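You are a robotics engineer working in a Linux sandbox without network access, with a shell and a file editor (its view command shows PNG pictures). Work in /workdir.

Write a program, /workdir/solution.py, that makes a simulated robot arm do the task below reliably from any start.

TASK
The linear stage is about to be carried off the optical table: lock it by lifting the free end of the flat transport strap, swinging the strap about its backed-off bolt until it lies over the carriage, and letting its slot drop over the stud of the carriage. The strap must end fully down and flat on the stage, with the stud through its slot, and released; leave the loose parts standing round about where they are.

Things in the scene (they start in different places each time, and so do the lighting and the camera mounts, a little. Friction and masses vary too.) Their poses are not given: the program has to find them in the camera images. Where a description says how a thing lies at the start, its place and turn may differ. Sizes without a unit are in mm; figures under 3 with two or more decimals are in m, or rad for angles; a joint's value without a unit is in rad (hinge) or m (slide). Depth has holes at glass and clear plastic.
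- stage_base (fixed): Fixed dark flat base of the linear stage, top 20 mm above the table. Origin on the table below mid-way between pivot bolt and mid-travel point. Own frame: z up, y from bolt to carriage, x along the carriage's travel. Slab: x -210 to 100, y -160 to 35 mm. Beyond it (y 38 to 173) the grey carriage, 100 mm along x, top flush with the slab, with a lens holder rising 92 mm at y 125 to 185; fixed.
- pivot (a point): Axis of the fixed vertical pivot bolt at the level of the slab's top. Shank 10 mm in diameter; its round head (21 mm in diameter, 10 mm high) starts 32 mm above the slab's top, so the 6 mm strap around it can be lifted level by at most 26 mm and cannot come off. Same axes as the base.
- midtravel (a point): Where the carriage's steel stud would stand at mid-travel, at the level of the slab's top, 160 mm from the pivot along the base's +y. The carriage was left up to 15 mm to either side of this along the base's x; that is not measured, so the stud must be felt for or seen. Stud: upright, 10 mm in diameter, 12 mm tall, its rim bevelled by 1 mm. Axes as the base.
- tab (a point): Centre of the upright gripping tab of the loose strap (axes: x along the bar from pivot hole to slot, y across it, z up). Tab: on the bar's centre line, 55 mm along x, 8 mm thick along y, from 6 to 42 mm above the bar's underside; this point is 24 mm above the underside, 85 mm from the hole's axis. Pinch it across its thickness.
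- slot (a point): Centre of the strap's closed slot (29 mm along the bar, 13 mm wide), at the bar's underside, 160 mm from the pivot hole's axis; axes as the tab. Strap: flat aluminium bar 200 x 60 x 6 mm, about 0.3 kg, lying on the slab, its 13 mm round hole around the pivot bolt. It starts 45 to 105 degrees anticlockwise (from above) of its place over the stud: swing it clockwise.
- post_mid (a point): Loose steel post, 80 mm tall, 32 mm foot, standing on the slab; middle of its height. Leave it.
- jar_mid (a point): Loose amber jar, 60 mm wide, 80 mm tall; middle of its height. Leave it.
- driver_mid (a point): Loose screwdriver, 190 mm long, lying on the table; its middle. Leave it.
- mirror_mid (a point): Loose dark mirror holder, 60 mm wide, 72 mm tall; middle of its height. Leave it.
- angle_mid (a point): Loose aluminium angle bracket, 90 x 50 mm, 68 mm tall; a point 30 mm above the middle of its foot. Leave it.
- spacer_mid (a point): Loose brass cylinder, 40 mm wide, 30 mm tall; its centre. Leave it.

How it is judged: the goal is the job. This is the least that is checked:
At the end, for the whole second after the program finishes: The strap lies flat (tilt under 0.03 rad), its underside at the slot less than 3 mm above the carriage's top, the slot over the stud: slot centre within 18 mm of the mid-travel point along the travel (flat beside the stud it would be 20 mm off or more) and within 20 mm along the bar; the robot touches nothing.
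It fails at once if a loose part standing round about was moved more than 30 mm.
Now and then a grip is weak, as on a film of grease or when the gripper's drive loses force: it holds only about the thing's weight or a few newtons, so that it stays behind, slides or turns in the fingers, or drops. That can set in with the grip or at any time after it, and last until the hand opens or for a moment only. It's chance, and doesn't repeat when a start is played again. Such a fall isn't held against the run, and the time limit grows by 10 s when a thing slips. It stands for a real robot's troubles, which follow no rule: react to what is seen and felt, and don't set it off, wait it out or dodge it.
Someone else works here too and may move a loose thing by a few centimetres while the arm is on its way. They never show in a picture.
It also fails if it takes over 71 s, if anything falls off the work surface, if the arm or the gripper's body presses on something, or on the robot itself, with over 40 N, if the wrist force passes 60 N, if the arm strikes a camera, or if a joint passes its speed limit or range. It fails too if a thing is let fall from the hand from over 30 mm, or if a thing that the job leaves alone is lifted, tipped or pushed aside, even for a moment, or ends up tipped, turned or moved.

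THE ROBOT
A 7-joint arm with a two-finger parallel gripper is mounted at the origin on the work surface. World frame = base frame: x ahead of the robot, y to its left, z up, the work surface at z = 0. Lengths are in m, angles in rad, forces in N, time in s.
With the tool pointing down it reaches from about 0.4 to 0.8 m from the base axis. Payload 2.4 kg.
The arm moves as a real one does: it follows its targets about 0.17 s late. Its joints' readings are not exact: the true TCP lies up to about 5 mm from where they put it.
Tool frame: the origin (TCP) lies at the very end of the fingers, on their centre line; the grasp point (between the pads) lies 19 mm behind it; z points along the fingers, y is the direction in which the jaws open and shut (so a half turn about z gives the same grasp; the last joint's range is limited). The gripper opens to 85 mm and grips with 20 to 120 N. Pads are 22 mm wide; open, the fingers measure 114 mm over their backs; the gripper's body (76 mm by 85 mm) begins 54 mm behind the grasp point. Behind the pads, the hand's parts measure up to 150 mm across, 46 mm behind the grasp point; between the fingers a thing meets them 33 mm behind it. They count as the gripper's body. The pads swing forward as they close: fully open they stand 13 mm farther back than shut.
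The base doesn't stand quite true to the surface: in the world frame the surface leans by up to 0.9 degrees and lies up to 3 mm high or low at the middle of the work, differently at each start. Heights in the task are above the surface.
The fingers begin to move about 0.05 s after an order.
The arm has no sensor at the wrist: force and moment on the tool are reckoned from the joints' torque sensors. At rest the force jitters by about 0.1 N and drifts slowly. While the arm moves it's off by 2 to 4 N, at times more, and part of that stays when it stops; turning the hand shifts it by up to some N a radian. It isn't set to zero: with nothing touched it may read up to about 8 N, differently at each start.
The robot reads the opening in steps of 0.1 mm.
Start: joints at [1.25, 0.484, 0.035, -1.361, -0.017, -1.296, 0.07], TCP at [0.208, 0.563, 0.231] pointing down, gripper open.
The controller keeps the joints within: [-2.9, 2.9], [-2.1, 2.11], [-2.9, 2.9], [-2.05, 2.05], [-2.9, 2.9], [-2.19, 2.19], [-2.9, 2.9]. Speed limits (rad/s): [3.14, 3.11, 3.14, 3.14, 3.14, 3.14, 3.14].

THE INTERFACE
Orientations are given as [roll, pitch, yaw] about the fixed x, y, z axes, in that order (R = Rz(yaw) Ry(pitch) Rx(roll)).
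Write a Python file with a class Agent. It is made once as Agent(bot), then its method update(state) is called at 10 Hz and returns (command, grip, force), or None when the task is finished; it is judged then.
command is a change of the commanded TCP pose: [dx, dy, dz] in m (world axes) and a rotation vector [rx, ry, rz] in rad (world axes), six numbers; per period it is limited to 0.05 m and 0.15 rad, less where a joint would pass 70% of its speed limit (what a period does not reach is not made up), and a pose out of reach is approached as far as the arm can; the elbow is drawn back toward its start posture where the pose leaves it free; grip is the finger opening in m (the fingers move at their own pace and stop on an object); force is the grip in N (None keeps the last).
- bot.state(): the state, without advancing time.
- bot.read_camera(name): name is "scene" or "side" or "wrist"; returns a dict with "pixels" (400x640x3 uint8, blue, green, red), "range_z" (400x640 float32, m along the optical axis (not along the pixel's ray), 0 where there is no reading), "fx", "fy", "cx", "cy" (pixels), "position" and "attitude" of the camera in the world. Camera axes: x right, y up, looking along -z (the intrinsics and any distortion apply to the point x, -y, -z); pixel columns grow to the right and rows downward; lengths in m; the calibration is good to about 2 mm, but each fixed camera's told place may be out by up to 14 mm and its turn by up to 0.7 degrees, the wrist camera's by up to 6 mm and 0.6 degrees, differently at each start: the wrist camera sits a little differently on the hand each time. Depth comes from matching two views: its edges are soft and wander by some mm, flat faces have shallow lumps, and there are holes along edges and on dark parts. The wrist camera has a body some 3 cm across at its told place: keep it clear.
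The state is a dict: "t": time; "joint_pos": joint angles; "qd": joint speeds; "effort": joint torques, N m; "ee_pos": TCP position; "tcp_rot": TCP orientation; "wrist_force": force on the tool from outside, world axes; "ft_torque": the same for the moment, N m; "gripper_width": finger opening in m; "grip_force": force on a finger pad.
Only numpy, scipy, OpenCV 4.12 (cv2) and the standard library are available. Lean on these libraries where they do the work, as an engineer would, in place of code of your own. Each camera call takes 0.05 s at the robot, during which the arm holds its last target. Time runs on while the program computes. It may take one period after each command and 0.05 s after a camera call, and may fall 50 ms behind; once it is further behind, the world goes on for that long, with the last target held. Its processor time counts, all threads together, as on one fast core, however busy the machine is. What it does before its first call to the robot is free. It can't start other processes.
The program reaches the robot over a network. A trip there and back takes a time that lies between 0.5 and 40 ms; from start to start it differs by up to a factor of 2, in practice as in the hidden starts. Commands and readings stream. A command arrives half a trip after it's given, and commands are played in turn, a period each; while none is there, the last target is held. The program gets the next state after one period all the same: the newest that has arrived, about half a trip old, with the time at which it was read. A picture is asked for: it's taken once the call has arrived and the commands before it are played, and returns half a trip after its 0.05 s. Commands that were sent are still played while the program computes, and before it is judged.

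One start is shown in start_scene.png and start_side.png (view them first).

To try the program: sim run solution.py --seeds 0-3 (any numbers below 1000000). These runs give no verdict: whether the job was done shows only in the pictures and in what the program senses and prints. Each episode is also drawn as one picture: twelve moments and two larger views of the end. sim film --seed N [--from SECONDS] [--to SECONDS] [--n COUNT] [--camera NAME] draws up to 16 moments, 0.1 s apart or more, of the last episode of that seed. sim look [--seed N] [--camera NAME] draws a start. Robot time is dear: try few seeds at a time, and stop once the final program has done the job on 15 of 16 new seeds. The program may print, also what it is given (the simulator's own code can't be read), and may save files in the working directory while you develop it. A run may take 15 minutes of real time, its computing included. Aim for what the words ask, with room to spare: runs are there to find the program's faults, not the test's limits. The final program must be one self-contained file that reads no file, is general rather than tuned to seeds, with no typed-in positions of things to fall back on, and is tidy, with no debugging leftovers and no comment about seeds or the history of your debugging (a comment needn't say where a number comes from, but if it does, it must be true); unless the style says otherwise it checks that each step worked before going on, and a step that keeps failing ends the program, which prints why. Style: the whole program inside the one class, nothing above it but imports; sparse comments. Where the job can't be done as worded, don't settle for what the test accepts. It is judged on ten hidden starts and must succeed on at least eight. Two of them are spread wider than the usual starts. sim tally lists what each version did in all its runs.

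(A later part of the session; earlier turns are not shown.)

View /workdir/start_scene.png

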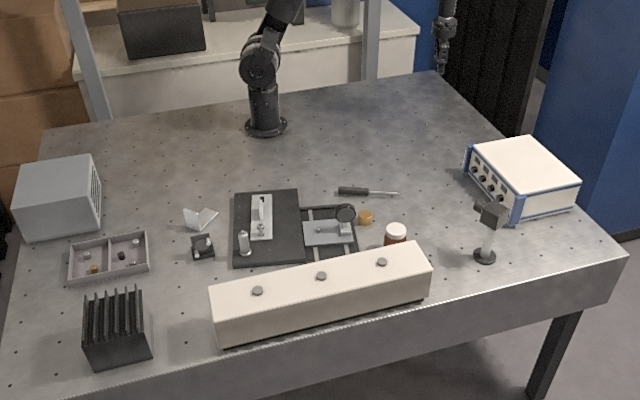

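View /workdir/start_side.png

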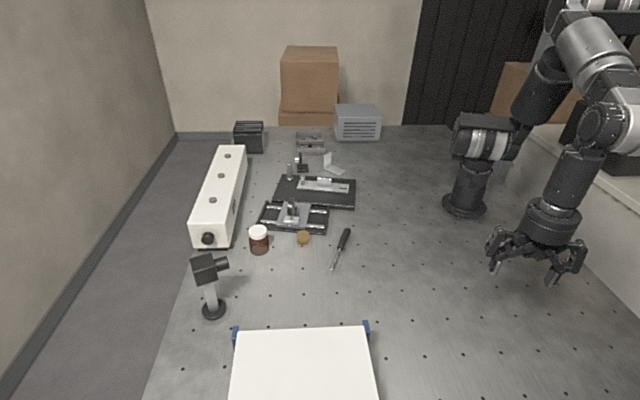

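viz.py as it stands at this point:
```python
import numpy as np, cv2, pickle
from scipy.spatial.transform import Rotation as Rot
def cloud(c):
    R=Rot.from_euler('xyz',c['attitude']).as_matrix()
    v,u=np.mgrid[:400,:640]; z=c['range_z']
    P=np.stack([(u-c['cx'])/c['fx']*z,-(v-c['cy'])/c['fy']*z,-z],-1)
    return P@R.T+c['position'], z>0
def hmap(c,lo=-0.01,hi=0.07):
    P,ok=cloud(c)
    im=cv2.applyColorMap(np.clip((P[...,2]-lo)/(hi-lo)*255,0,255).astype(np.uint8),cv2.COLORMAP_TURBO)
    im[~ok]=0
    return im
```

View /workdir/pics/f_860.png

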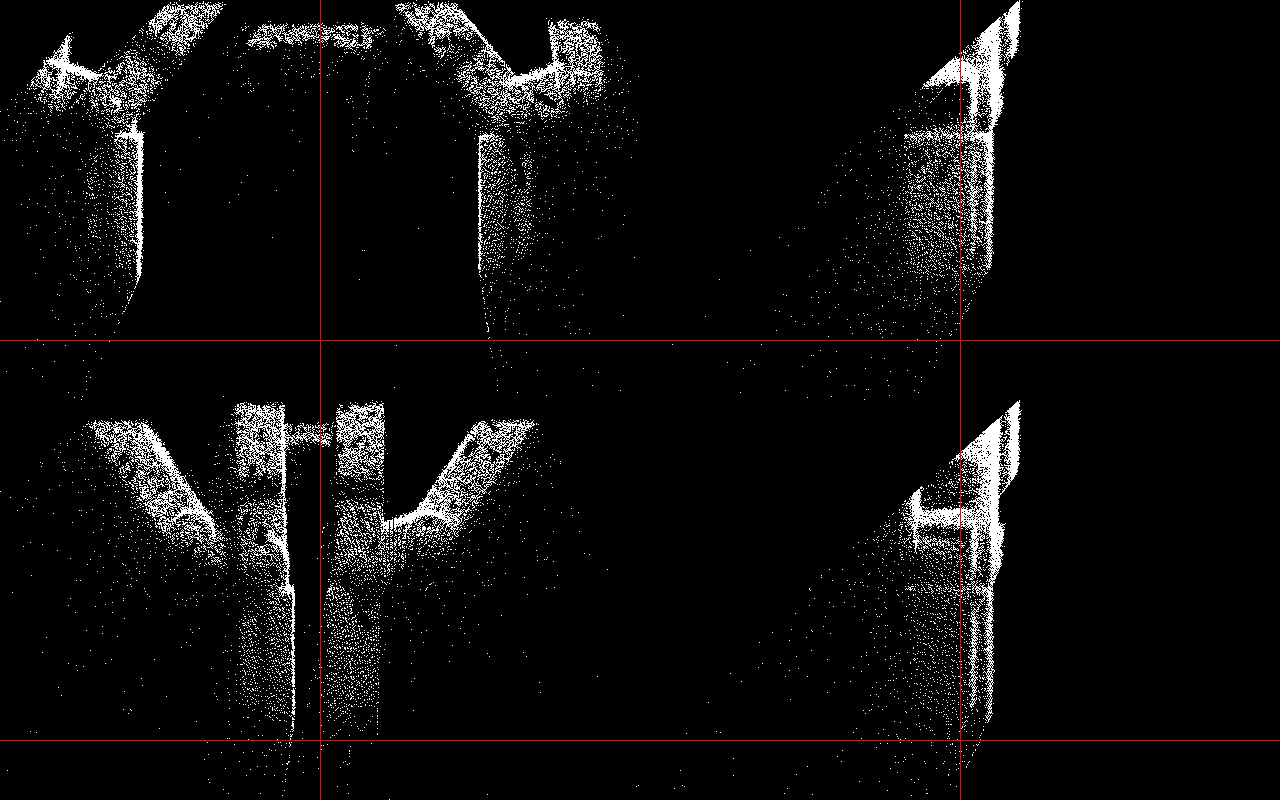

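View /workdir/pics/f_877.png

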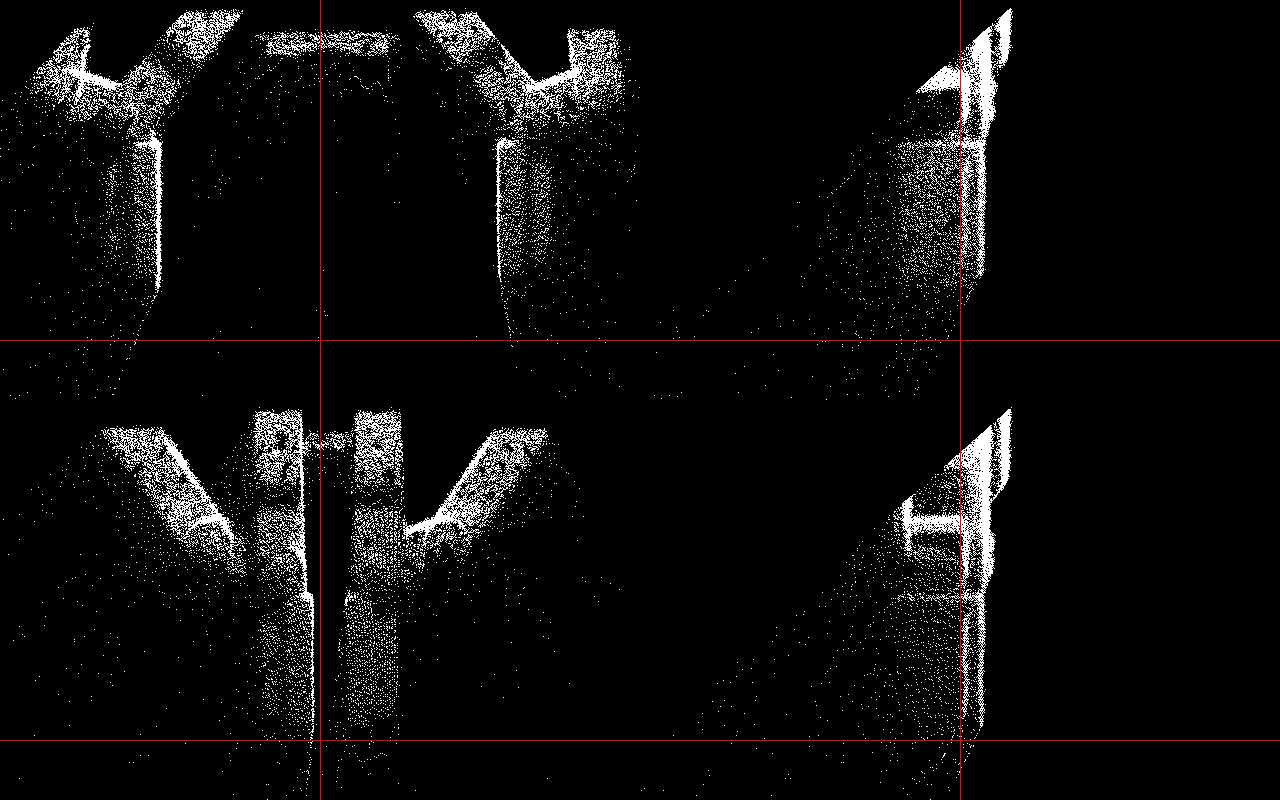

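```bash
cd /workdir; cat > solution.py <<'E'
import cv2
import numpy as np
from scipy.spatial.transform import Rotation


class Agent:
    """Locks the stage: grips the strap's tab, swings it about the bolt and lowers it over the stud.

    Poses are 4x4 matrices in the world. The pivot frame stands on the slab at the bolt's axis,
    x toward the stud. The strap frame is at the hole on the bar's underside, x toward the slot.
    """

    SLAB_TOP = 0.020
    PIVOT_TO_SLOT = 0.160
    HEAD_TOP, HEAD_RADIUS = 0.042, 0.0105
    STUD_TOP, STUD_RADIUS = 0.012, 0.005
    BAR_THICKNESS, BAR_HALF_WIDTH, BAR_TAIL = 0.006, 0.030, 0.020
    TAB_THICKNESS = 0.008
    PAD_HALF_WIDTH = 0.011

    OPEN, AJAR, GRIP_FORCE = 0.085, 0.045, 60.0
    GRIP_ALONG = 0.081  # over the strap's centre of mass
    GRIP_HEIGHT, HOVER_HEIGHT, SURVEY_HEIGHT = 0.016, 0.070, 0.110
    LIFT = 0.019  # between the stud's top and the bolt's head
    SET_DOWN = 0.001
    SWING_STEP = np.radians(25)
    STUD_ZONE = np.radians(16)  # nearer than this, a fallen strap could be pushed against the stud
    SLIP = 0.003
    FORCE_LIMIT = 12.0
    AIMS = (0.0, 0.002, -0.002, 0.004, -0.004)  # sideways shifts of the slot, tried after a miss
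    ATTEMPTS = 5
    PERIOD = 0.1

    class Fault(Exception):
        pass

    def __init__(self, bot):
        self.bot = bot
        self.state = None
        self.opening = self.OPEN
        self.camera_error = np.zeros(3)
        self.mount = None
        self.pivot = None
        self.steps = self.job()

    def update(self, state):
        self.state = state
        try:
            return next(self.steps), self.opening, self.GRIP_FORCE
        except StopIteration:
            print("Done: the strap lies flat with the stud through its slot.")
        except self.Fault as why:
            print(f"Giving up: {why}.")
        return None

    # ---- The job

    def job(self):
        self.retry(self.calibrate_wrist_camera)
        stage = self.retry(self.find_stage)
        yield from self.move(stage @ self.pose((-0.06, 0.018, self.SURVEY_HEIGHT), roll=np.pi), 0.35, 1.0)
        strap = self.retry(self.survey, stage)
        misses = 0
        for attempt in range(self.ATTEMPTS + 1):
            strap, seated = yield from self.hover(strap)
            if seated:
                return
            if attempt == self.ATTEMPTS:
                raise self.Fault(f"the strap is not over the stud after {attempt} attempts")
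            aim = self.AIMS[misses]
            if abs(self.slot_of(strap)[1] - aim) < 0.0015:
                misses = min(misses + 1, len(self.AIMS) - 1)
                aim = self.AIMS[misses]
            try:
                yield from self.grasp(strap)
                yield from self.carry(aim / self.PIVOT_TO_SLOT)
            except self.Fault as why:
                print(f"Attempt {attempt + 1} at {self.state['t']:.1f} s: {why}.")
                yield from self.put_down()
            strap = yield from self.release()

    def hover(self, strap):
        """Stands the open hand over the tab; returns the strap as seen there and whether it is seated."""
        for _ in range(4):
            expected = self.slot_of(strap)
            above = self.pivot @ self.pose(yaw=self.heading(strap)) @ self.hand_on_strap(self.HOVER_HEIGHT)
            yield from self.move(above, 0.12, 0.8)
            view, strap = self.retry(self.observe, False)
            if np.linalg.norm((self.slot_of(strap) - expected)[:2]) < 0.015:
                return strap, self.is_seated(view, strap)
        raise self.Fault("the strap is never where it was last seen")

    def grasp(self, strap):
        self.opening = self.AJAR
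        yield from self.move(strap @ self.hand_on_strap(0.052), 0.08, 0.4, guarded=True, settle=0)
        yield from self.wait(3)
        yield from self.move(strap @ self.hand_on_strap(self.GRIP_HEIGHT), 0.04, 0.4, guarded=True)
        self.opening = 0.0
        yield from self.wait(7)
        if abs(self.state["gripper_width"] - self.TAB_THICKNESS) > 0.003:
            raise self.Fault("the fingers did not close on the tab")

    def carry(self, goal):
        """Lifts the strap, swings it to the heading `goal` and lowers it, looking after each step."""
        view, strap = self.retry(self.observe, True)
        held = np.linalg.inv(view["hand"]) @ strap
        heading = self.heading(strap)
        strap = yield from self.shift_strap(strap, held, heading, self.LIFT, 0.03, 0.2)
        if abs(heading - goal) > self.STUD_ZONE + 0.02:
            edge = goal + np.sign(heading - goal) * self.STUD_ZONE
            count = int(np.ceil(abs(heading - edge) / self.SWING_STEP))
            for step in np.linspace(heading, edge, count + 1)[1:]:
                strap = yield from self.shift_strap(strap, held, step, self.LIFT, 0.03, 0.55)
        strap = yield from self.shift_strap(strap, held, goal, self.LIFT, 0.03, 0.2)
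        for _ in range(3):
            strap = yield from self.shift_strap(strap, held, goal, self.STUD_TOP + 0.003, 0.02, 0.1)
            if abs(self.slot_of(strap)[1] - goal * self.PIVOT_TO_SLOT) < 0.0006:
                break
        for height in (0.007, self.SET_DOWN):
            strap = yield from self.shift_strap(strap, held, goal, height, 0.012, 0.1)

    def shift_strap(self, strap, held, heading, height, speed, turn_rate):
        """Brings the strap level, its hole about the bolt, and checks that it stayed put in the hand."""
        target = self.pivot @ self.pose((0, 0, height), yaw=heading)
        in_hand = np.linalg.inv(self.hand()) @ strap
        yield from self.move(target @ np.linalg.inv(in_hand), speed, turn_rate, in_hand[:3, 3], guarded=True)
        view, strap = self.retry(self.observe, True)
        ends = np.array([[0, 0, 0], [self.PIVOT_TO_SLOT, 0, 0]])
        drift = self.apply(np.linalg.inv(view["hand"]) @ strap, ends) - self.apply(held, ends)
        if np.linalg.norm(drift, axis=1).max() > self.SLIP:
            raise self.Fault("the strap slipped in the fingers")
        return strap

    def put_down(self):
        """Lowers a strap that still hangs in the fingers until its lower end is about to rest."""
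        try:
            _, strap = self.retry(self.observe, True)
            slot = self.slot_of(strap)
            over_stud = abs(slot[1]) < self.BAR_HALF_WIDTH + self.STUD_RADIUS
            hole_height = (np.linalg.inv(self.pivot) @ strap)[2, 3]
            gap = min(hole_height, slot[2] - over_stud * self.STUD_TOP) - self.SET_DOWN
            if gap > 0.001:
                yield from self.move(self.pose((0, 0, -gap)) @ self.hand(), 0.015, 0.1, guarded=True)
        except self.Fault as why:
            print(f"Letting go here: {why}.")

    def release(self):
        """Opens and rises; returns where the strap should now be."""
        strap = self.hand() @ np.linalg.inv(self.hand_on_strap(self.GRIP_HEIGHT))
        self.opening = self.AJAR
        yield from self.wait(5)
        if self.state["gripper_width"] < self.AJAR - 0.01:
            yield from self.wait(10)
            if self.state["gripper_width"] < self.AJAR - 0.01:
                raise self.Fault("the fingers do not open")
        rise = self.HOVER_HEIGHT - (np.linalg.inv(self.pivot) @ self.hand())[2, 3]
        yield from self.move(self.pose((0, 0, rise)) @ self.hand(), 0.12, 0.4, settle=3)
        self.opening = self.OPEN
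        return strap

    # ---- Motion

    def move(self, goal, speed, turn_rate, about=(0, 0, 0), guarded=False, settle=4):
        """Moves from rest to `goal`, the hand's point `about` going straight. Guarded, it backs off on contact."""
        start = self.hand()
        turn = Rotation.from_matrix(goal[:3, :3] @ start[:3, :3].T).as_rotvec()
        travel = self.apply(goal, about) - self.apply(start, about)
        duration = 1.5 * max(np.linalg.norm(travel) / speed, np.linalg.norm(turn) / turn_rate, 0.2)
        share = np.linspace(0, 1, int(np.ceil(duration / self.PERIOD)) + 1)[:, None]
        share = share**2 * (3 - 2 * share)
        arm = Rotation.from_rotvec(share * turn).apply(start[:3, :3] @ about)
        path = np.hstack([share * travel - arm, share * turn])
        commands = np.vstack([np.diff(path, axis=0), np.zeros((settle, 6))])
        free_force = np.array(self.state["wrist_force"])
        for k, command in enumerate(commands):
            yield command
            force = np.linalg.norm(self.state["wrist_force"] - free_force)
            if guarded and force > self.FORCE_LIMIT:
                yield -commands[max(k - 3, 0):k + 1].sum(axis=0)
                yield from self.wait(4)
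                raise self.Fault(f"met {force:.0f} N of resistance")

    def wait(self, periods):
        for _ in range(periods):
            yield np.zeros(6)

    def hand(self):
        return self.pose(self.state["ee_pos"], *self.state["tcp_rot"])

    def hand_on_strap(self, height):
        """The hand in the strap frame, with its camera on the bolt's side."""
        return self.pose((self.GRIP_ALONG, 0, height), roll=np.pi, yaw=np.pi)

    # ---- Finding things

    def retry(self, action, *args):
        for _ in range(2):
            try:
                return action(*args)
            except self.Fault:
                continue
        return action(*args)

    def calibrate_wrist_camera(self):
        """Measures the camera's sideways mounting error from where it sees the open finger pads."""
        view = self.take("wrist")
        self.mount = np.linalg.inv(self.hand()) @ view["pose"]
        x, y, z = self.cloud(view, self.hand(), stride=1).T
        faces, fronts = [], []
        for side in (-1, 1):
            finger = (z > -0.044) & (z < -0.022) & (abs(x) < 0.025) & (abs(side * y - self.OPEN / 2) < 0.015)
            if finger.sum() < 200:
                raise self.Fault("the wrist camera does not see the fingers")
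            face = self.mode(y[finger], 0.0004)
            depth_in_pad = side * (y - face)
            faces.append(face)
            fronts.append(self.mode(x[finger & (depth_in_pad > 0.001) & (depth_in_pad < 0.006)], 0.0004))
        error = np.array([np.mean(fronts) - self.PAD_HALF_WIDTH, np.mean(faces), 0])
        if abs(faces[1] - faces[0] - self.state["gripper_width"]) > 0.003 or np.linalg.norm(error) > 0.012:
            raise self.Fault("the finger pads are not seen where they must be")
        self.camera_error = error

    def find_stage(self):
        """Matches the outline of slab and carriage to a height map from the fixed cameras."""
        cell, corner, shape = 0.005, np.array([0.1, -0.6]), (170, 240)
        total, count = np.zeros(shape), np.zeros(shape)
        for name in ("scene", "side"):
            points = self.cloud(self.take(name), np.eye(4), stride=1)
            index = np.floor((points[:, :2] - corner) / cell).astype(int)
            inside = ((index >= 0) & (index < shape)).all(axis=1)
            points, index = points[inside], index[inside]
            table = self.fit_plane(points[::7], 0.0, (0.03, 0.012, 0.006, 0.004))
            height = self.apply(np.linalg.inv(table), points)[:, 2]
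            low = (height > -0.015) & (height < self.SLAB_TOP + 0.014)
            np.add.at(total, tuple(index[low].T), height[low])
            np.add.at(count, tuple(index[low].T), 1)
        raised = np.clip((total / np.maximum(count, 1) - self.SLAB_TOP / 2) / 0.006, -1, 1) * (count > 0)
        u, v = np.mgrid[-60:61, -60:61] * cell
        matches = []
        for yaw in np.radians(np.arange(-90, 91, 3)):
            x, y = u * np.cos(yaw) + v * np.sin(yaw), v * np.cos(yaw) - u * np.sin(yaw)
            around = (x > -0.235) & (x < 0.125) & (y > -0.185) & (y < 0.035)
            outline = np.where(self.on_stage(x, y, 0), 1.0, -1.0 * around).astype(np.float32)
            score = cv2.filter2D(raised.astype(np.float32), -1, outline / abs(outline).sum(),
                                 borderType=cv2.BORDER_CONSTANT)
            matches.append((score.max(), yaw, np.unravel_index(score.argmax(), shape)))
        score, yaw, index = max(matches)
        if score < 0.45:
            raise self.Fault("the fixed cameras do not show the stage")
        return self.pose((*(corner + (np.array(index) + 0.5) * cell), self.SLAB_TOP), yaw=yaw)

    @staticmethod
    def on_stage(x, y, margin):
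        slab = (x > -0.21 + margin) & (x < 0.1 - margin) & (y > -0.16 + margin) & (y < 0.035 - margin)
        return slab | ((abs(x) < 0.05 - margin) & (y > 0.035) & (y < 0.173 - margin))

    def survey(self, stage):
        """Sets the pivot frame from the bolt and the stud; returns the strap's rough pose."""
        spans = []
        for _ in range(3):
            view = self.take_wrist()
            points = self.cloud(view, stage)
            points = points[self.on_stage(points[:, 0], points[:, 1], 0.015) & (abs(points[:, 2]) < 0.025)]
            if len(points) < 1000:
                raise self.Fault("the wrist camera does not show the slab")
            slab = stage @ self.fit_plane(points, np.percentile(points[:, 2], 35), (0.004, 0.003, 0.002, 0.0015))
            half = self.PIVOT_TO_SLOT / 2
            bolt = self.find_disc(view, slab, (0, -half, self.HEAD_TOP), self.HEAD_RADIUS, 0.04, "bolt")
            stud = self.find_disc(view, slab, (0, half, self.STUD_TOP), self.STUD_RADIUS, 0.05, "stud")
            spans.append(stud - bolt)
        span = np.mean(spans, axis=0)
        if abs(np.linalg.norm(span) - self.PIVOT_TO_SLOT) > 0.007:
            raise self.Fault("bolt and stud are not the right distance apart")
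        self.pivot = slab @ self.pose((*bolt, 0), yaw=np.arctan2(span[1], span[0]))
        return self.pivot @ self.pose(yaw=self.tab_heading(view))

    def observe(self, in_hand):
        """Takes a wrist picture over the strap, renews the pivot frame from it and finds the strap."""
        view = self.take_wrist()
        points = self.cloud(view, self.pivot)
        points = points[(abs(points[:, 2]) < 0.005) & (np.hypot(points[:, 0], points[:, 1]) < 0.115)]
        slab = self.pivot @ self.fit_plane(points, self.slab_level(points), (0.003, 0.002, 0.0015))
        bolt = self.find_disc(view, slab, (0, 0, self.HEAD_TOP), self.HEAD_RADIUS, 0.012, "bolt")
        self.pivot = slab @ self.pose((*bolt, 0))
        heading = self.heading(view["hand"] @ self.pose(yaw=np.pi)) if in_hand else self.tab_heading(view)
        return view, self.find_strap(view, heading)

    def slab_level(self, points):
        return np.percentile(points[:, 2], 35) if len(points) else 0.0

    def tab_heading(self, view):
        x, y, z = self.cloud(view, self.pivot).T
        angle, radius = np.arctan2(y, x), np.hypot(x, y)
        tab = (z > 0.036) & (z < 0.060) & (abs(radius - 0.085) < 0.025) & (angle > -0.7) & (angle < 2.5)
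        if tab.sum() < 30:
            raise self.Fault("the strap's tab is not to be seen")
        return np.median(angle[tab])

    def find_disc(self, view, frame, top, radius, search, name):
        """The x, y in `frame` of a round flat top expected near the point `top`."""
        cell = 0.0005
        axis = np.arange(-search - 2 * radius, search + 2 * radius, cell)
        level = (abs(self.relief(view, frame @ self.pose(top), axis, axis)) < 0.004).astype(np.float32)
        reach = int(1.6 * radius / cell)
        distance = np.hypot(*np.mgrid[-reach:reach + 1, -reach:reach + 1]) * cell
        disc = np.where(distance < radius, 1.0, -1.0 * (distance < 1.6 * radius)) / (distance < radius).sum()
        score = cv2.filter2D(level, -1, disc.astype(np.float32), borderType=cv2.BORDER_CONSTANT)
        if score.max() < 0.4:
            raise self.Fault(f"the {name} is not to be seen")
        i, j = np.unravel_index(score.argmax(), score.shape)
        rows, columns = np.nonzero(level)
        near = np.hypot(rows - i, columns - j) < reach
        return np.array([axis[rows[near]].mean(), axis[columns[near]].mean()]) + top[:2]

    def find_strap(self, view, heading):
        """Fits the bar's top face, then its long edges and its tail."""
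        frame = self.pivot @ self.pose(yaw=heading)
        points = self.cloud(view, frame)
        x, y, z = points.T
        in_tool = self.apply(np.linalg.inv(view["hand"]) @ frame, points)
        fingers = (abs(in_tool[:, 0]) < 0.025) & (in_tool[:, 2] < 0.003)
        points = points[(x > 0.016) & (x < 0.17) & (abs(abs(y) - 0.017) < 0.007) & (z > 0.003) & (z < 0.036) & ~fingers]
        if len(points) < 300:
            raise self.Fault("the strap is not to be seen")
        top = frame @ self.fit_plane(points, np.median(points[:, 2]), (0.012, 0.006, 0.003, 0.002, 0.0015))

        along = np.arange(-0.012, 0.17, 0.001)
        across = np.arange(0.018, 0.042, 0.00025)
        rows = []
        for side in (-1, 1):
            edge = self.drop_off(self.relief(view, top, along, side * across), across)
            rows.append(np.c_[np.ones_like(along), along, np.full_like(along, side), side * edge][np.isfinite(edge)])
        if min(map(len, rows)) < 30:
            raise self.Fault("the strap's edges are not to be seen")
        rows = np.vstack(rows)
        keep = np.ones(len(rows), bool)
        for tolerance in (0.004, 0.002, 0.001, 0.001):
            line = np.linalg.lstsq(rows[keep, :3], rows[keep, 3], rcond=None)[0]
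            keep = abs(rows[:, :3] @ line - rows[:, 3]) < tolerance
        offset, slope, half_width = line
        if abs(half_width - self.BAR_HALF_WIDTH) > 0.003 or keep.mean() < 0.5:
            raise self.Fault("the strap's outline does not fit")
        top = top @ self.pose((0, offset, 0), yaw=np.arctan(slope))

        behind = np.arange(0.010, 0.027, 0.00025)
        tail = self.drop_off(self.relief(view, top, -behind, np.arange(-0.026, 0.026, 0.001)).T, behind)
        tail = tail[np.isfinite(tail)]
        blur = half_width - self.BAR_HALF_WIDTH
        hole = self.BAR_TAIL - (np.median(tail) - blur) if len(tail) >= 8 else 0.0
        return top @ self.pose((hole, 0, -self.BAR_THICKNESS))

    @staticmethod
    def drop_off(relief, positions):
        """Per row, the position where the face falls away; NaN where that is hidden."""
        face = abs(relief) < 0.003
        edge = positions[0] + face.sum(axis=1) * (positions[1] - positions[0])
        clear = ~(relief > 0.003).any(axis=1) & face[:, 0] & ~face[:, -1] & (np.isnan(relief).mean(axis=1) < 0.3)
        return np.where(clear, edge, np.nan)

    def is_seated(self, view, strap):
        slot = self.slot_of(strap)
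        tilt = np.linalg.norm(np.cross(strap[:3, 2], self.pivot[:3, 2]))
        if tilt > 0.02 or slot[2] > 0.002 or abs(slot[1]) > 0.008:
            return False
        x, y, z = self.cloud(view, strap, stride=1).T
        stud = (abs(x - self.PIVOT_TO_SLOT) < 0.0145) & (abs(y) < 0.0065) & (abs(z - self.STUD_TOP) < 0.003)
        return stud.sum() > 20

    # ---- Pictures and geometry

    def take(self, name):
        view = dict(self.bot.read_camera(name))
        view["pose"] = self.pose(view["position"], *view["attitude"])
        return view

    def take_wrist(self):
        view = self.take("wrist")
        view["range_z"] = cv2.medianBlur(view["range_z"], 3)
        view["hand"] = view["pose"] @ np.linalg.inv(self.mount)
        view["pose"] = view["hand"] @ self.pose(-self.camera_error) @ self.mount
        return view

    def cloud(self, view, frame, stride=2):
        """The picture's points in `frame`."""
        rows, columns = np.nonzero(view["range_z"][::stride, ::stride])
        rows, columns = rows * stride, columns * stride
        z = view["range_z"][rows, columns]
        points = np.c_[(columns - view["cx"]) / view["fx"] * z, (view["cy"] - rows) / view["fy"] * z, -z]
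        return self.apply(np.linalg.inv(frame) @ view["pose"], points)

    def relief(self, view, frame, xs, ys):
        """For a grid in the x-y plane of `frame`: how far above it the surface seen there lies."""
        grid = np.stack([*np.meshgrid(xs, ys, indexing="ij"), np.zeros((len(xs), len(ys)))], axis=-1)
        x, y, z = np.moveaxis(self.apply(np.linalg.inv(view["pose"]) @ frame, grid), -1, 0)
        columns = (view["cx"] - view["fx"] * x / z).astype(np.float32)
        rows = (view["cy"] + view["fy"] * y / z).astype(np.float32)
        depth = cv2.remap(view["range_z"], columns, rows, cv2.INTER_NEAREST)
        camera_height = (np.linalg.inv(frame) @ view["pose"])[2, 3]
        return np.where(depth > 0, camera_height * (1 + depth / z), np.nan)

    def fit_plane(self, points, level, tolerances):
        """A frame on the plane that most of the points near z = level lie in."""
        design = np.c_[points[:, :2], np.ones(len(points))]
        plane = np.array([0, 0, level])
        for tolerance in tolerances:
            near = abs(points[:, 2] - design @ plane) < tolerance
            if near.sum() < 200:
                raise self.Fault("a flat face is missing from the depth picture")
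            plane = np.linalg.lstsq(design[near], points[near, 2], rcond=None)[0]
        return self.pose((0, 0, plane[2]), roll=np.arctan(plane[1]), pitch=-np.arctan(plane[0]))

    def mode(self, values, spread):
        if len(values) < 20:
            raise self.Fault("too few depth readings")
        values = np.sort(values)
        first = np.searchsorted(values, values - spread)
        last = np.searchsorted(values, values + spread)
        densest = np.argmax(last - first)
        return values[first[densest]:last[densest]].mean()

    def heading(self, strap):
        axis = self.pivot[:3, :3].T @ strap[:3, 0]
        return np.arctan2(axis[1], axis[0])

    def slot_of(self, strap):
        """The slot's centre in the pivot frame."""
        return self.apply(np.linalg.inv(self.pivot) @ strap, (self.PIVOT_TO_SLOT, 0, 0))

    @staticmethod
    def pose(position=(0, 0, 0), roll=0.0, pitch=0.0, yaw=0.0):
        matrix = np.eye(4)
        matrix[:3, :3] = Rotation.from_euler("xyz", [roll, pitch, yaw]).as_matrix()
        matrix[:3, 3] = position
        return matrix

    @staticmethod
    def apply(pose, points):
        return np.asarray(points) @ pose[:3, :3].T + pose[:3, 3]
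E
cat > off1.py <<'E'
import pickle,glob,time,numpy as np
from solution import Agent
np.set_printoptions(precision=2,suppress=True,linewidth=170)
class Bot:
    def read_camera(s,n): return s.c[n]
for f in sorted(glob.glob('data/p1*')):
    d=pickle.load(open(f,'rb')); b=Bot(); A=Agent(b)
    b.c={'scene':d['fixed'][0],'side':d['fixed'][1]}
    t=time.process_time(); stage=A.find_stage(); print(f,stage[:3,3],time.process_time()-t)
    for st,c in d['views'][:5]:
        A.state=st;b.c['wrist']=c;A.calibrate_wrist_camera();print('  camerr',A.camera_error*1e3)
    for k in (0,1,3,2):
        A.state,b.c['wrist']=d['views'][k]
        t=time.process_time();s=A.survey(stage)
        print('  survey',k,A.pivot[:3,3]*1e3,np.degrees(np.arctan2(A.pivot[1,0],A.pivot[0,0])).round(2),np.degrees(A.heading(s)).round(2),round(time.process_time()-t,3))
    for k in (0,1,3):
        A.state,b.c['wrist']=d['views'][k]
        t=time.process_time();v,s=A.observe(False);t=time.process_time()-t
        L=np.linalg.inv(A.pivot)@s
        x,y,z=A.cloud(v,s,1).T
        m=(abs(z-.042)<.002)&(x>.04)&(x<.13)&(abs(y)<.01)
        e=(abs(z-.006)<.002)&(abs(y)<.025)&(x<.2)&(x>-.04)
        print('  strap',L[:3,3]*1e3,np.degrees(A.heading(s)).round(2),L[:2,2]*1e3,'tab',np.percentile(x[m],[1,50,99])*1e3,np.mean(y[m]).round(5)*1e3,'ends',np.percentile(x[e],[.2,99.8])*1e3,round(t,3))
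E
OMP_NUM_THREADS=1 python3 off1.py
```

```text
data/p1_17992214860.pkl [ 0.58 -0.03  0.02] 0.23740111200000008
  camerr [-3.51 -2.58  0.  ]
  camerr [-3.49 -2.59  0.  ]
  camerr [-3.45 -2.58  0.  ]
  camerr [-3.4  -2.57  0.  ]
  camerr [-3.42 -2.59  0.  ]
  survey 0 [607.25 -99.71  16.83] 113.44 75.56 0.051
  survey 1 [606.48 -99.81  16.45] 113.3 75.32 0.055
  survey 3 [ 608.62 -100.11   17.1 ] 113.26 75.43 0.055
  survey 2 [608.29 -97.78  16.64] 113.47 74.69 0.056
  strap [-0.29  2.39 -0.06] 75.12 [-0.89 -0.24] tab [ 56.31  80.3  108.  ] -0.45 ends [-19.37 179.78] 0.014
  strap [0.74 1.76 0.02] 75.16 [0.21 0.07] tab [ 55.82  80.24 108.41] 0.29 ends [-20.01 179.85] 0.016
  strap [0.29 1.29 0.04] 75.17 [0.54 0.17] tab [ 56.07  81.86 109.37] 0.030000000000000002 ends [-19.48 179.98] 0.018
data/p1_17992214866.pkl [ 0.6  -0.1   0.02] 0.23189895999999988
  camerr [-0.78  1.67  0.  ]
  camerr [-0.83  1.65  0.  ]
  camerr [-0.71  1.7   0.  ]
  camerr [-0.84  1.7   0.  ]
  camerr [-0.78  1.68  0.  ]
  survey 0 [ 614.15 -181.78   15.91] 99.63 71.29 0.054
  survey 1 [ 613.83 -181.05   15.8 ] 99.83 71.64 0.055
  survey 3 [ 615.68 -181.78   16.4 ] 99.74 71.8 0.056
  survey 2 [ 615.61 -179.59   15.74] 99.84 71.26 0.055
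  strap [0.73 2.16 0.02] 71.66 [ 0.85 -0.52] tab [ 56.53  82.02 108.64] -0.68 ends [-19.8  179.77] 0.014
  strap [0.79 1.7  0.04] 71.6 [0.22 0.07] tab [ 55.85  80.32 109.02] 0.12000000000000001 ends [-19.84 179.66] 0.017
  strap [0.53 1.84 0.04] 71.62 [0.75 0.09] tab [ 55.72  81.48 108.88] 0.06999999999999999 ends [-19.9  179.89] 0.017
data/p1_17992214877.pkl [0.6  0.06 0.02] 0.21552458500000005
  camerr [-5.58  2.09  0.  ]
  camerr [-5.59  2.07  0.  ]
  camerr [-5.58  2.06  0.  ]
  camerr [-5.6   2.05  0.  ]
  camerr [-5.52  2.09  0.  ]
  survey 0 [575.32 -24.61  15.61] 73.16 55.39 0.047
  survey 1 [574.55 -23.51  15.2 ] 73.22 55.58 0.052
  survey 3 [574.76 -23.52  15.21] 73.13 55.5 0.053
  survey 2 [576.33 -22.17  16.09] 73.02 55.36 0.053
  strap [0.64 2.23 0.06] 55.87 [ 0.54 -0.55] tab [ 55.71  81.41 108.55] -0.68 ends [-19.45 179.47] 0.014
  strap [ 0.88  1.65 -0.01] 55.8 [-0.39  0.02] tab [ 55.52  80.09 108.73] -0.25 ends [-19.6  179.65] 0.015
  strap [ 1.2   1.38 -0.  ] 55.74 [-0.49  0.11] tab [ 55.89  80.88 108.84] 0.04 ends [-19.73 179.43] 0.015
```

```bash
cd /workdir; sed -i 's/BAR_TAIL = 0.006, 0.030, 0.020/BAR_TAIL = 0.006, 0.030, 0.018/; s/GRIP_ALONG = 0.081/GRIP_ALONG = 0.082/' solution.py
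cat > dbg_tail.py <<'E'

import pickle, os
np.set_printoptions(precision=2,suppress=True,linewidth=170)
Base=Agent
class Agent(Base):
    def __init__(s,bot):
        super().__init__(bot); s.rec=[]; s.log=[]
    def update(s,st):
        s.log.append(st)
        r=super().update(st)
        if r is None:
            pickle.dump({'rec':s.rec,'log':s.log},open('data/r_%d.pkl'%int(np.random.default_rng().integers(1e6)) if 0 else 'data/r_%d.pkl'%int(__import__('time').time()*10),'wb'))
        return r
    def take(s,name):
        v=super().take(name); s.rec.append((name,s.state,dict(v),None if s.pivot is None else s.pivot.copy(),s.camera_error)); return v
    def survey(s,stage):
        r=super().survey(stage); print('camerr',s.camera_error*1e3,'pivot',s.pivot[:3,3]*1e3,'stud dir %.1f'%np.degrees(np.arctan2(s.pivot[1,0],s.pivot[0,0]))); return r
    def observe(s,ih):
        try: v,st=super().observe(ih)
        except s.Fault as e: print('  fault',e); raise
        L=np.linalg.inv(s.pivot)@st; H=np.linalg.inv(v['hand'])@st
        print('%.1f'%s.state['t'],'IH'[not ih],'hd %.2f'%np.degrees(s.heading(st)),'hole',L[:3,3]*1e3,'slot',s.slot_of(st)[1:]*1e3,'inhand',H[:3,3]*1e3,s.apply(H,(.16,0,0))[1:]*1e3,'piv',s.pivot[:3,3]*1e3,'dF %.1f'%s.dF,'w %.1f'%(s.state['gripper_width']*1e3))
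        s.dF=0
        return v,st
    dF=0
    def move(s,*a,**k):
        f=s.state['wrist_force'].copy()
        for c in super().move(*a,**k):
            yield c
            s.dF=max(s.dF,np.linalg.norm(s.state['wrist_force']-f))
E
cat solution.py dbg_tail.py > dbg.py; sim run dbg.py --seeds 1-2
```

```text
seed 1: ran (24.31 s, 0.12 s of it while the program computed)
  peaks (forces smoothed over 0.04 s; joint_speed as a share of its limit): {'wrist_N': 2.82, 'joint_speed': 0.19}
  printed:
    camerr [-3.38 -2.61  0.  ] pivot [607.68 -98.91  16.81] stud dir 113.4
    5.3 H hd 75.25 hole [0.34 0.18 0.02] slot [154.91   0.04] inhand [80.19  0.3  70.43] [ 0.69 70.26] piv [606.89 -99.97  16.46] dF 3.4 w 85.0
    8.6 I hd 75.41 hole [ 0.36 -0.31  0.02] slot [154.53   0.1 ] inhand [82.71 -0.3  16.18] [ 0.12 16.06] piv [607.03 -99.67  16.28] dF 3.4 w 6.8
    10.0 I hd 75.39 hole [-0.33 -0.23 19.35] slot [154.6   19.22] inhand [82.53 -0.26 16.15] [ 0.1  16.03] piv [606.95 -99.6   16.28] dF 2.1 w 6.8
    11.5 I hd 55.46 hole [ 0.18  0.48 18.95] slot [132.27  19.22] inhand [82.7  -0.14 16.15] [-0.15 16.03] piv [607.41 -99.67  16.48] dF 2.3 w 6.8
    12.9 I hd 35.89 hole [ 0.7   0.29 18.05] slot [94.09 18.36] inhand [82.5  -0.18 16.18] [-0.05 16.03] piv [607.95 -99.72  16.66] dF 5.4 w 6.8
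    14.4 I hd 16.09 hole [ 0.42  0.3  18.91] slot [44.64 19.1 ] inhand [82.59 -0.14 16.16] [ 0.17 16.05] piv [608.38 -99.9   16.8 ] dF 3.9 w 6.8
    17.1 I hd -0.08 hole [-0.28 -0.09 19.16] slot [-0.31 19.27] inhand [82.56 -0.14 16.18] [ 0.07 16.02] piv [ 608.7  -100.13   16.8 ] dF 2.1 w 6.8
    17.9 I hd 0.02 hole [ 0.02  0.45 15.38] slot [ 0.5  15.35] inhand [82.65 -0.16 16.19] [ 0.12 16.05] piv [ 608.63 -100.07   16.77] dF 2.1 w 6.8
    19.4 I hd -0.06 hole [0.16 0.25 6.55] slot [0.08 6.55] inhand [82.53 -0.11 16.17] [ 0.01 16.05] piv [ 608.63 -100.04   16.71] dF 4.3 w 6.8
    20.6 I hd 0.06 hole [-0.27 -0.18  1.35] slot [-0.02  1.32] inhand [82.66 -0.17 16.19] [ 0.11 16.05] piv [608.59 -99.96  16.69] dF 2.3 w 6.8
    23.0 H hd 0.04 hole [ 0.07 -0.01  0.05] slot [ 0.11 -0.04] inhand [81.86 -0.11 70.59] [ 0.09 70.66] piv [608.7  -99.87  16.7 ] dF 4.4 w 85.0
    Done: the strap lies flat with the stud through its slot.
seed 2: ran (22.46 s, 0.12 s of it while the program computed)
  peaks (forces smoothed over 0.04 s; joint_speed as a share of its limit): {'wrist_N': 3.8, 'joint_speed': 0.17}
  printed:
    camerr [-5.64  2.07  0.  ] pivot [576.1  -23.37  15.94] stud dir 73.1
    4.9 H hd 55.61 hole [ 0.   -0.19  0.02] slot [131.85  -0.06] inhand [81.07  0.79 70.37] [ 1.36 70.01] piv [574.44 -23.81  15.16] dF 3.9 w 85.0
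    8.2 I hd 55.42 hole [-0.34  0.36 -0.  ] slot [132.09   0.19] inhand [81.41  0.59 16.84] [ 0.02 16.35] piv [574.61 -23.36  14.89] dF 3.5 w 6.9
    9.6 I hd 55.46 hole [ 0.2  -0.45 19.18] slot [131.34  19.06] inhand [81.52  0.55 16.85] [ 0.07 16.42] piv [574.56 -23.42  14.86] dF 5.2 w 6.9
    11.1 I hd 35.64 hole [ 0.08  0.65 18.58] slot [93.88 18.41] inhand [81.53  0.65 16.82] [-0.06 16.47] piv [574.6  -23.49  14.96] dF 3.2 w 6.9
    12.5 I hd 15.94 hole [-0.03  0.02 18.69] slot [43.96 18.52] inhand [81.54  0.72 16.84] [-0.16 16.48] piv [574.69 -23.52  14.99] dF 2.7 w 6.9
    15.1 I hd 0.08 hole [-0.05 -0.57 19.22] slot [-0.36 19.04] inhand [81.5   0.67 16.85] [ 0.03 16.46] piv [574.66 -23.37  14.89] dF 2.7 w 6.9
    15.9 I hd -0.11 hole [-0.19  0.57 15.33] slot [ 0.26 15.3 ] inhand [81.44  0.72 16.83] [-0.21 16.49] piv [574.67 -23.41  14.85] dF 2.2 w 6.9
    17.5 I hd 0.14 hole [-0.37  0.01  6.72] slot [0.39 6.65] inhand [81.74  0.66 16.84] [ 0.11 16.46] piv [574.62 -23.37  14.8 ] dF 3.5 w 6.9
    18.8 I hd 0.02 hole [ 0.01 -0.14  1.27] slot [-0.1   1.27] inhand [81.72  0.62 16.83] [ 0.11 16.5 ] piv [574.64 -23.31  14.78] dF 3.0 w 6.9
    21.1 H hd 0.05 hole [ 0.29 -0.18  0.01] slot [-0.04 -0.01] inhand [82.06  0.24 70.62] [-0.19 70.67] piv [574.46 -23.5   14.77] dF 3.8 w 85.0
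    Done: the strap lies flat with the stud through its slot.
seed 1 drawn, picture: /workdir/pics/film_6_1.png
seed 2 drawn, picture: /workdir/pics/film_6_2.png
2 run
```

View /workdir/pics/film_6_1.png

```bash
cd /workdir; cat > show.py <<'E'
from viz import *
import sys,glob
f=sorted(glob.glob('data/r_*'))[int(sys.argv[1])]
d=pickle.load(open(f,'rb')); R=[r for r in d['rec'] if r[0]=='wrist']; print(f,len(R),[round(r[1]['t'],1) for r in R])
cv2.imwrite('pics/a.png',np.vstack([np.hstack([R[int(k)][2]['pixels'],hmap(R[int(k)][2],.01,.07)]) for k in sys.argv[2:]]))
E
python3 show.py -1 5 -5 -2 -1
```

View /workdir/pics/a.png

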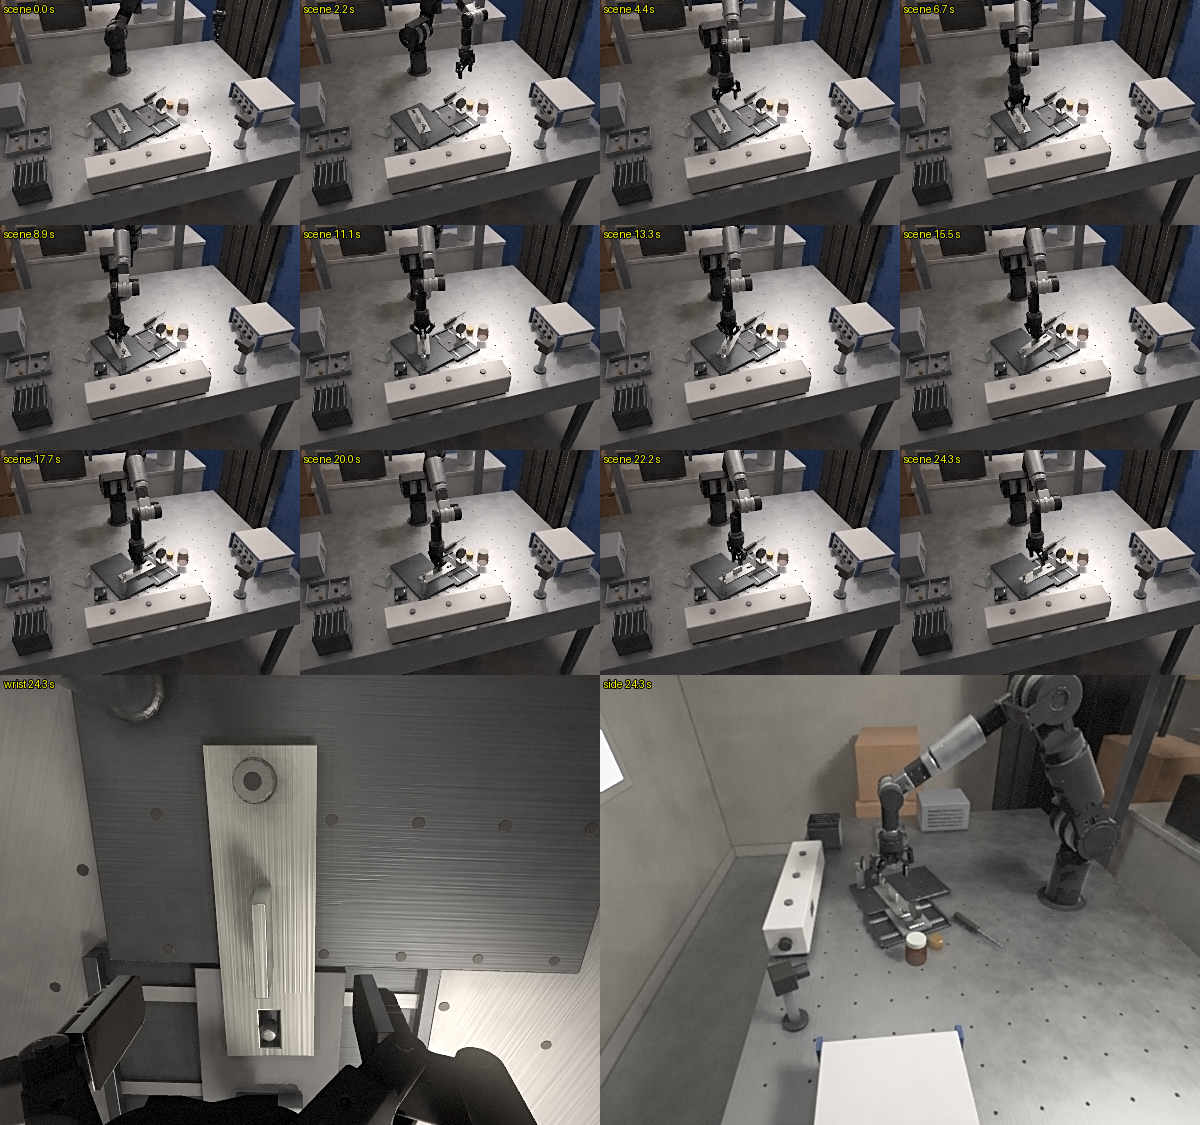

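```text
data/r_17992218038.pkl 14 [0.0, 3.3, 3.3, 3.3, 4.9, 8.2, 9.6, 11.1, 12.5, 15.1, 15.9, 17.5, 18.8, 21.1]
```

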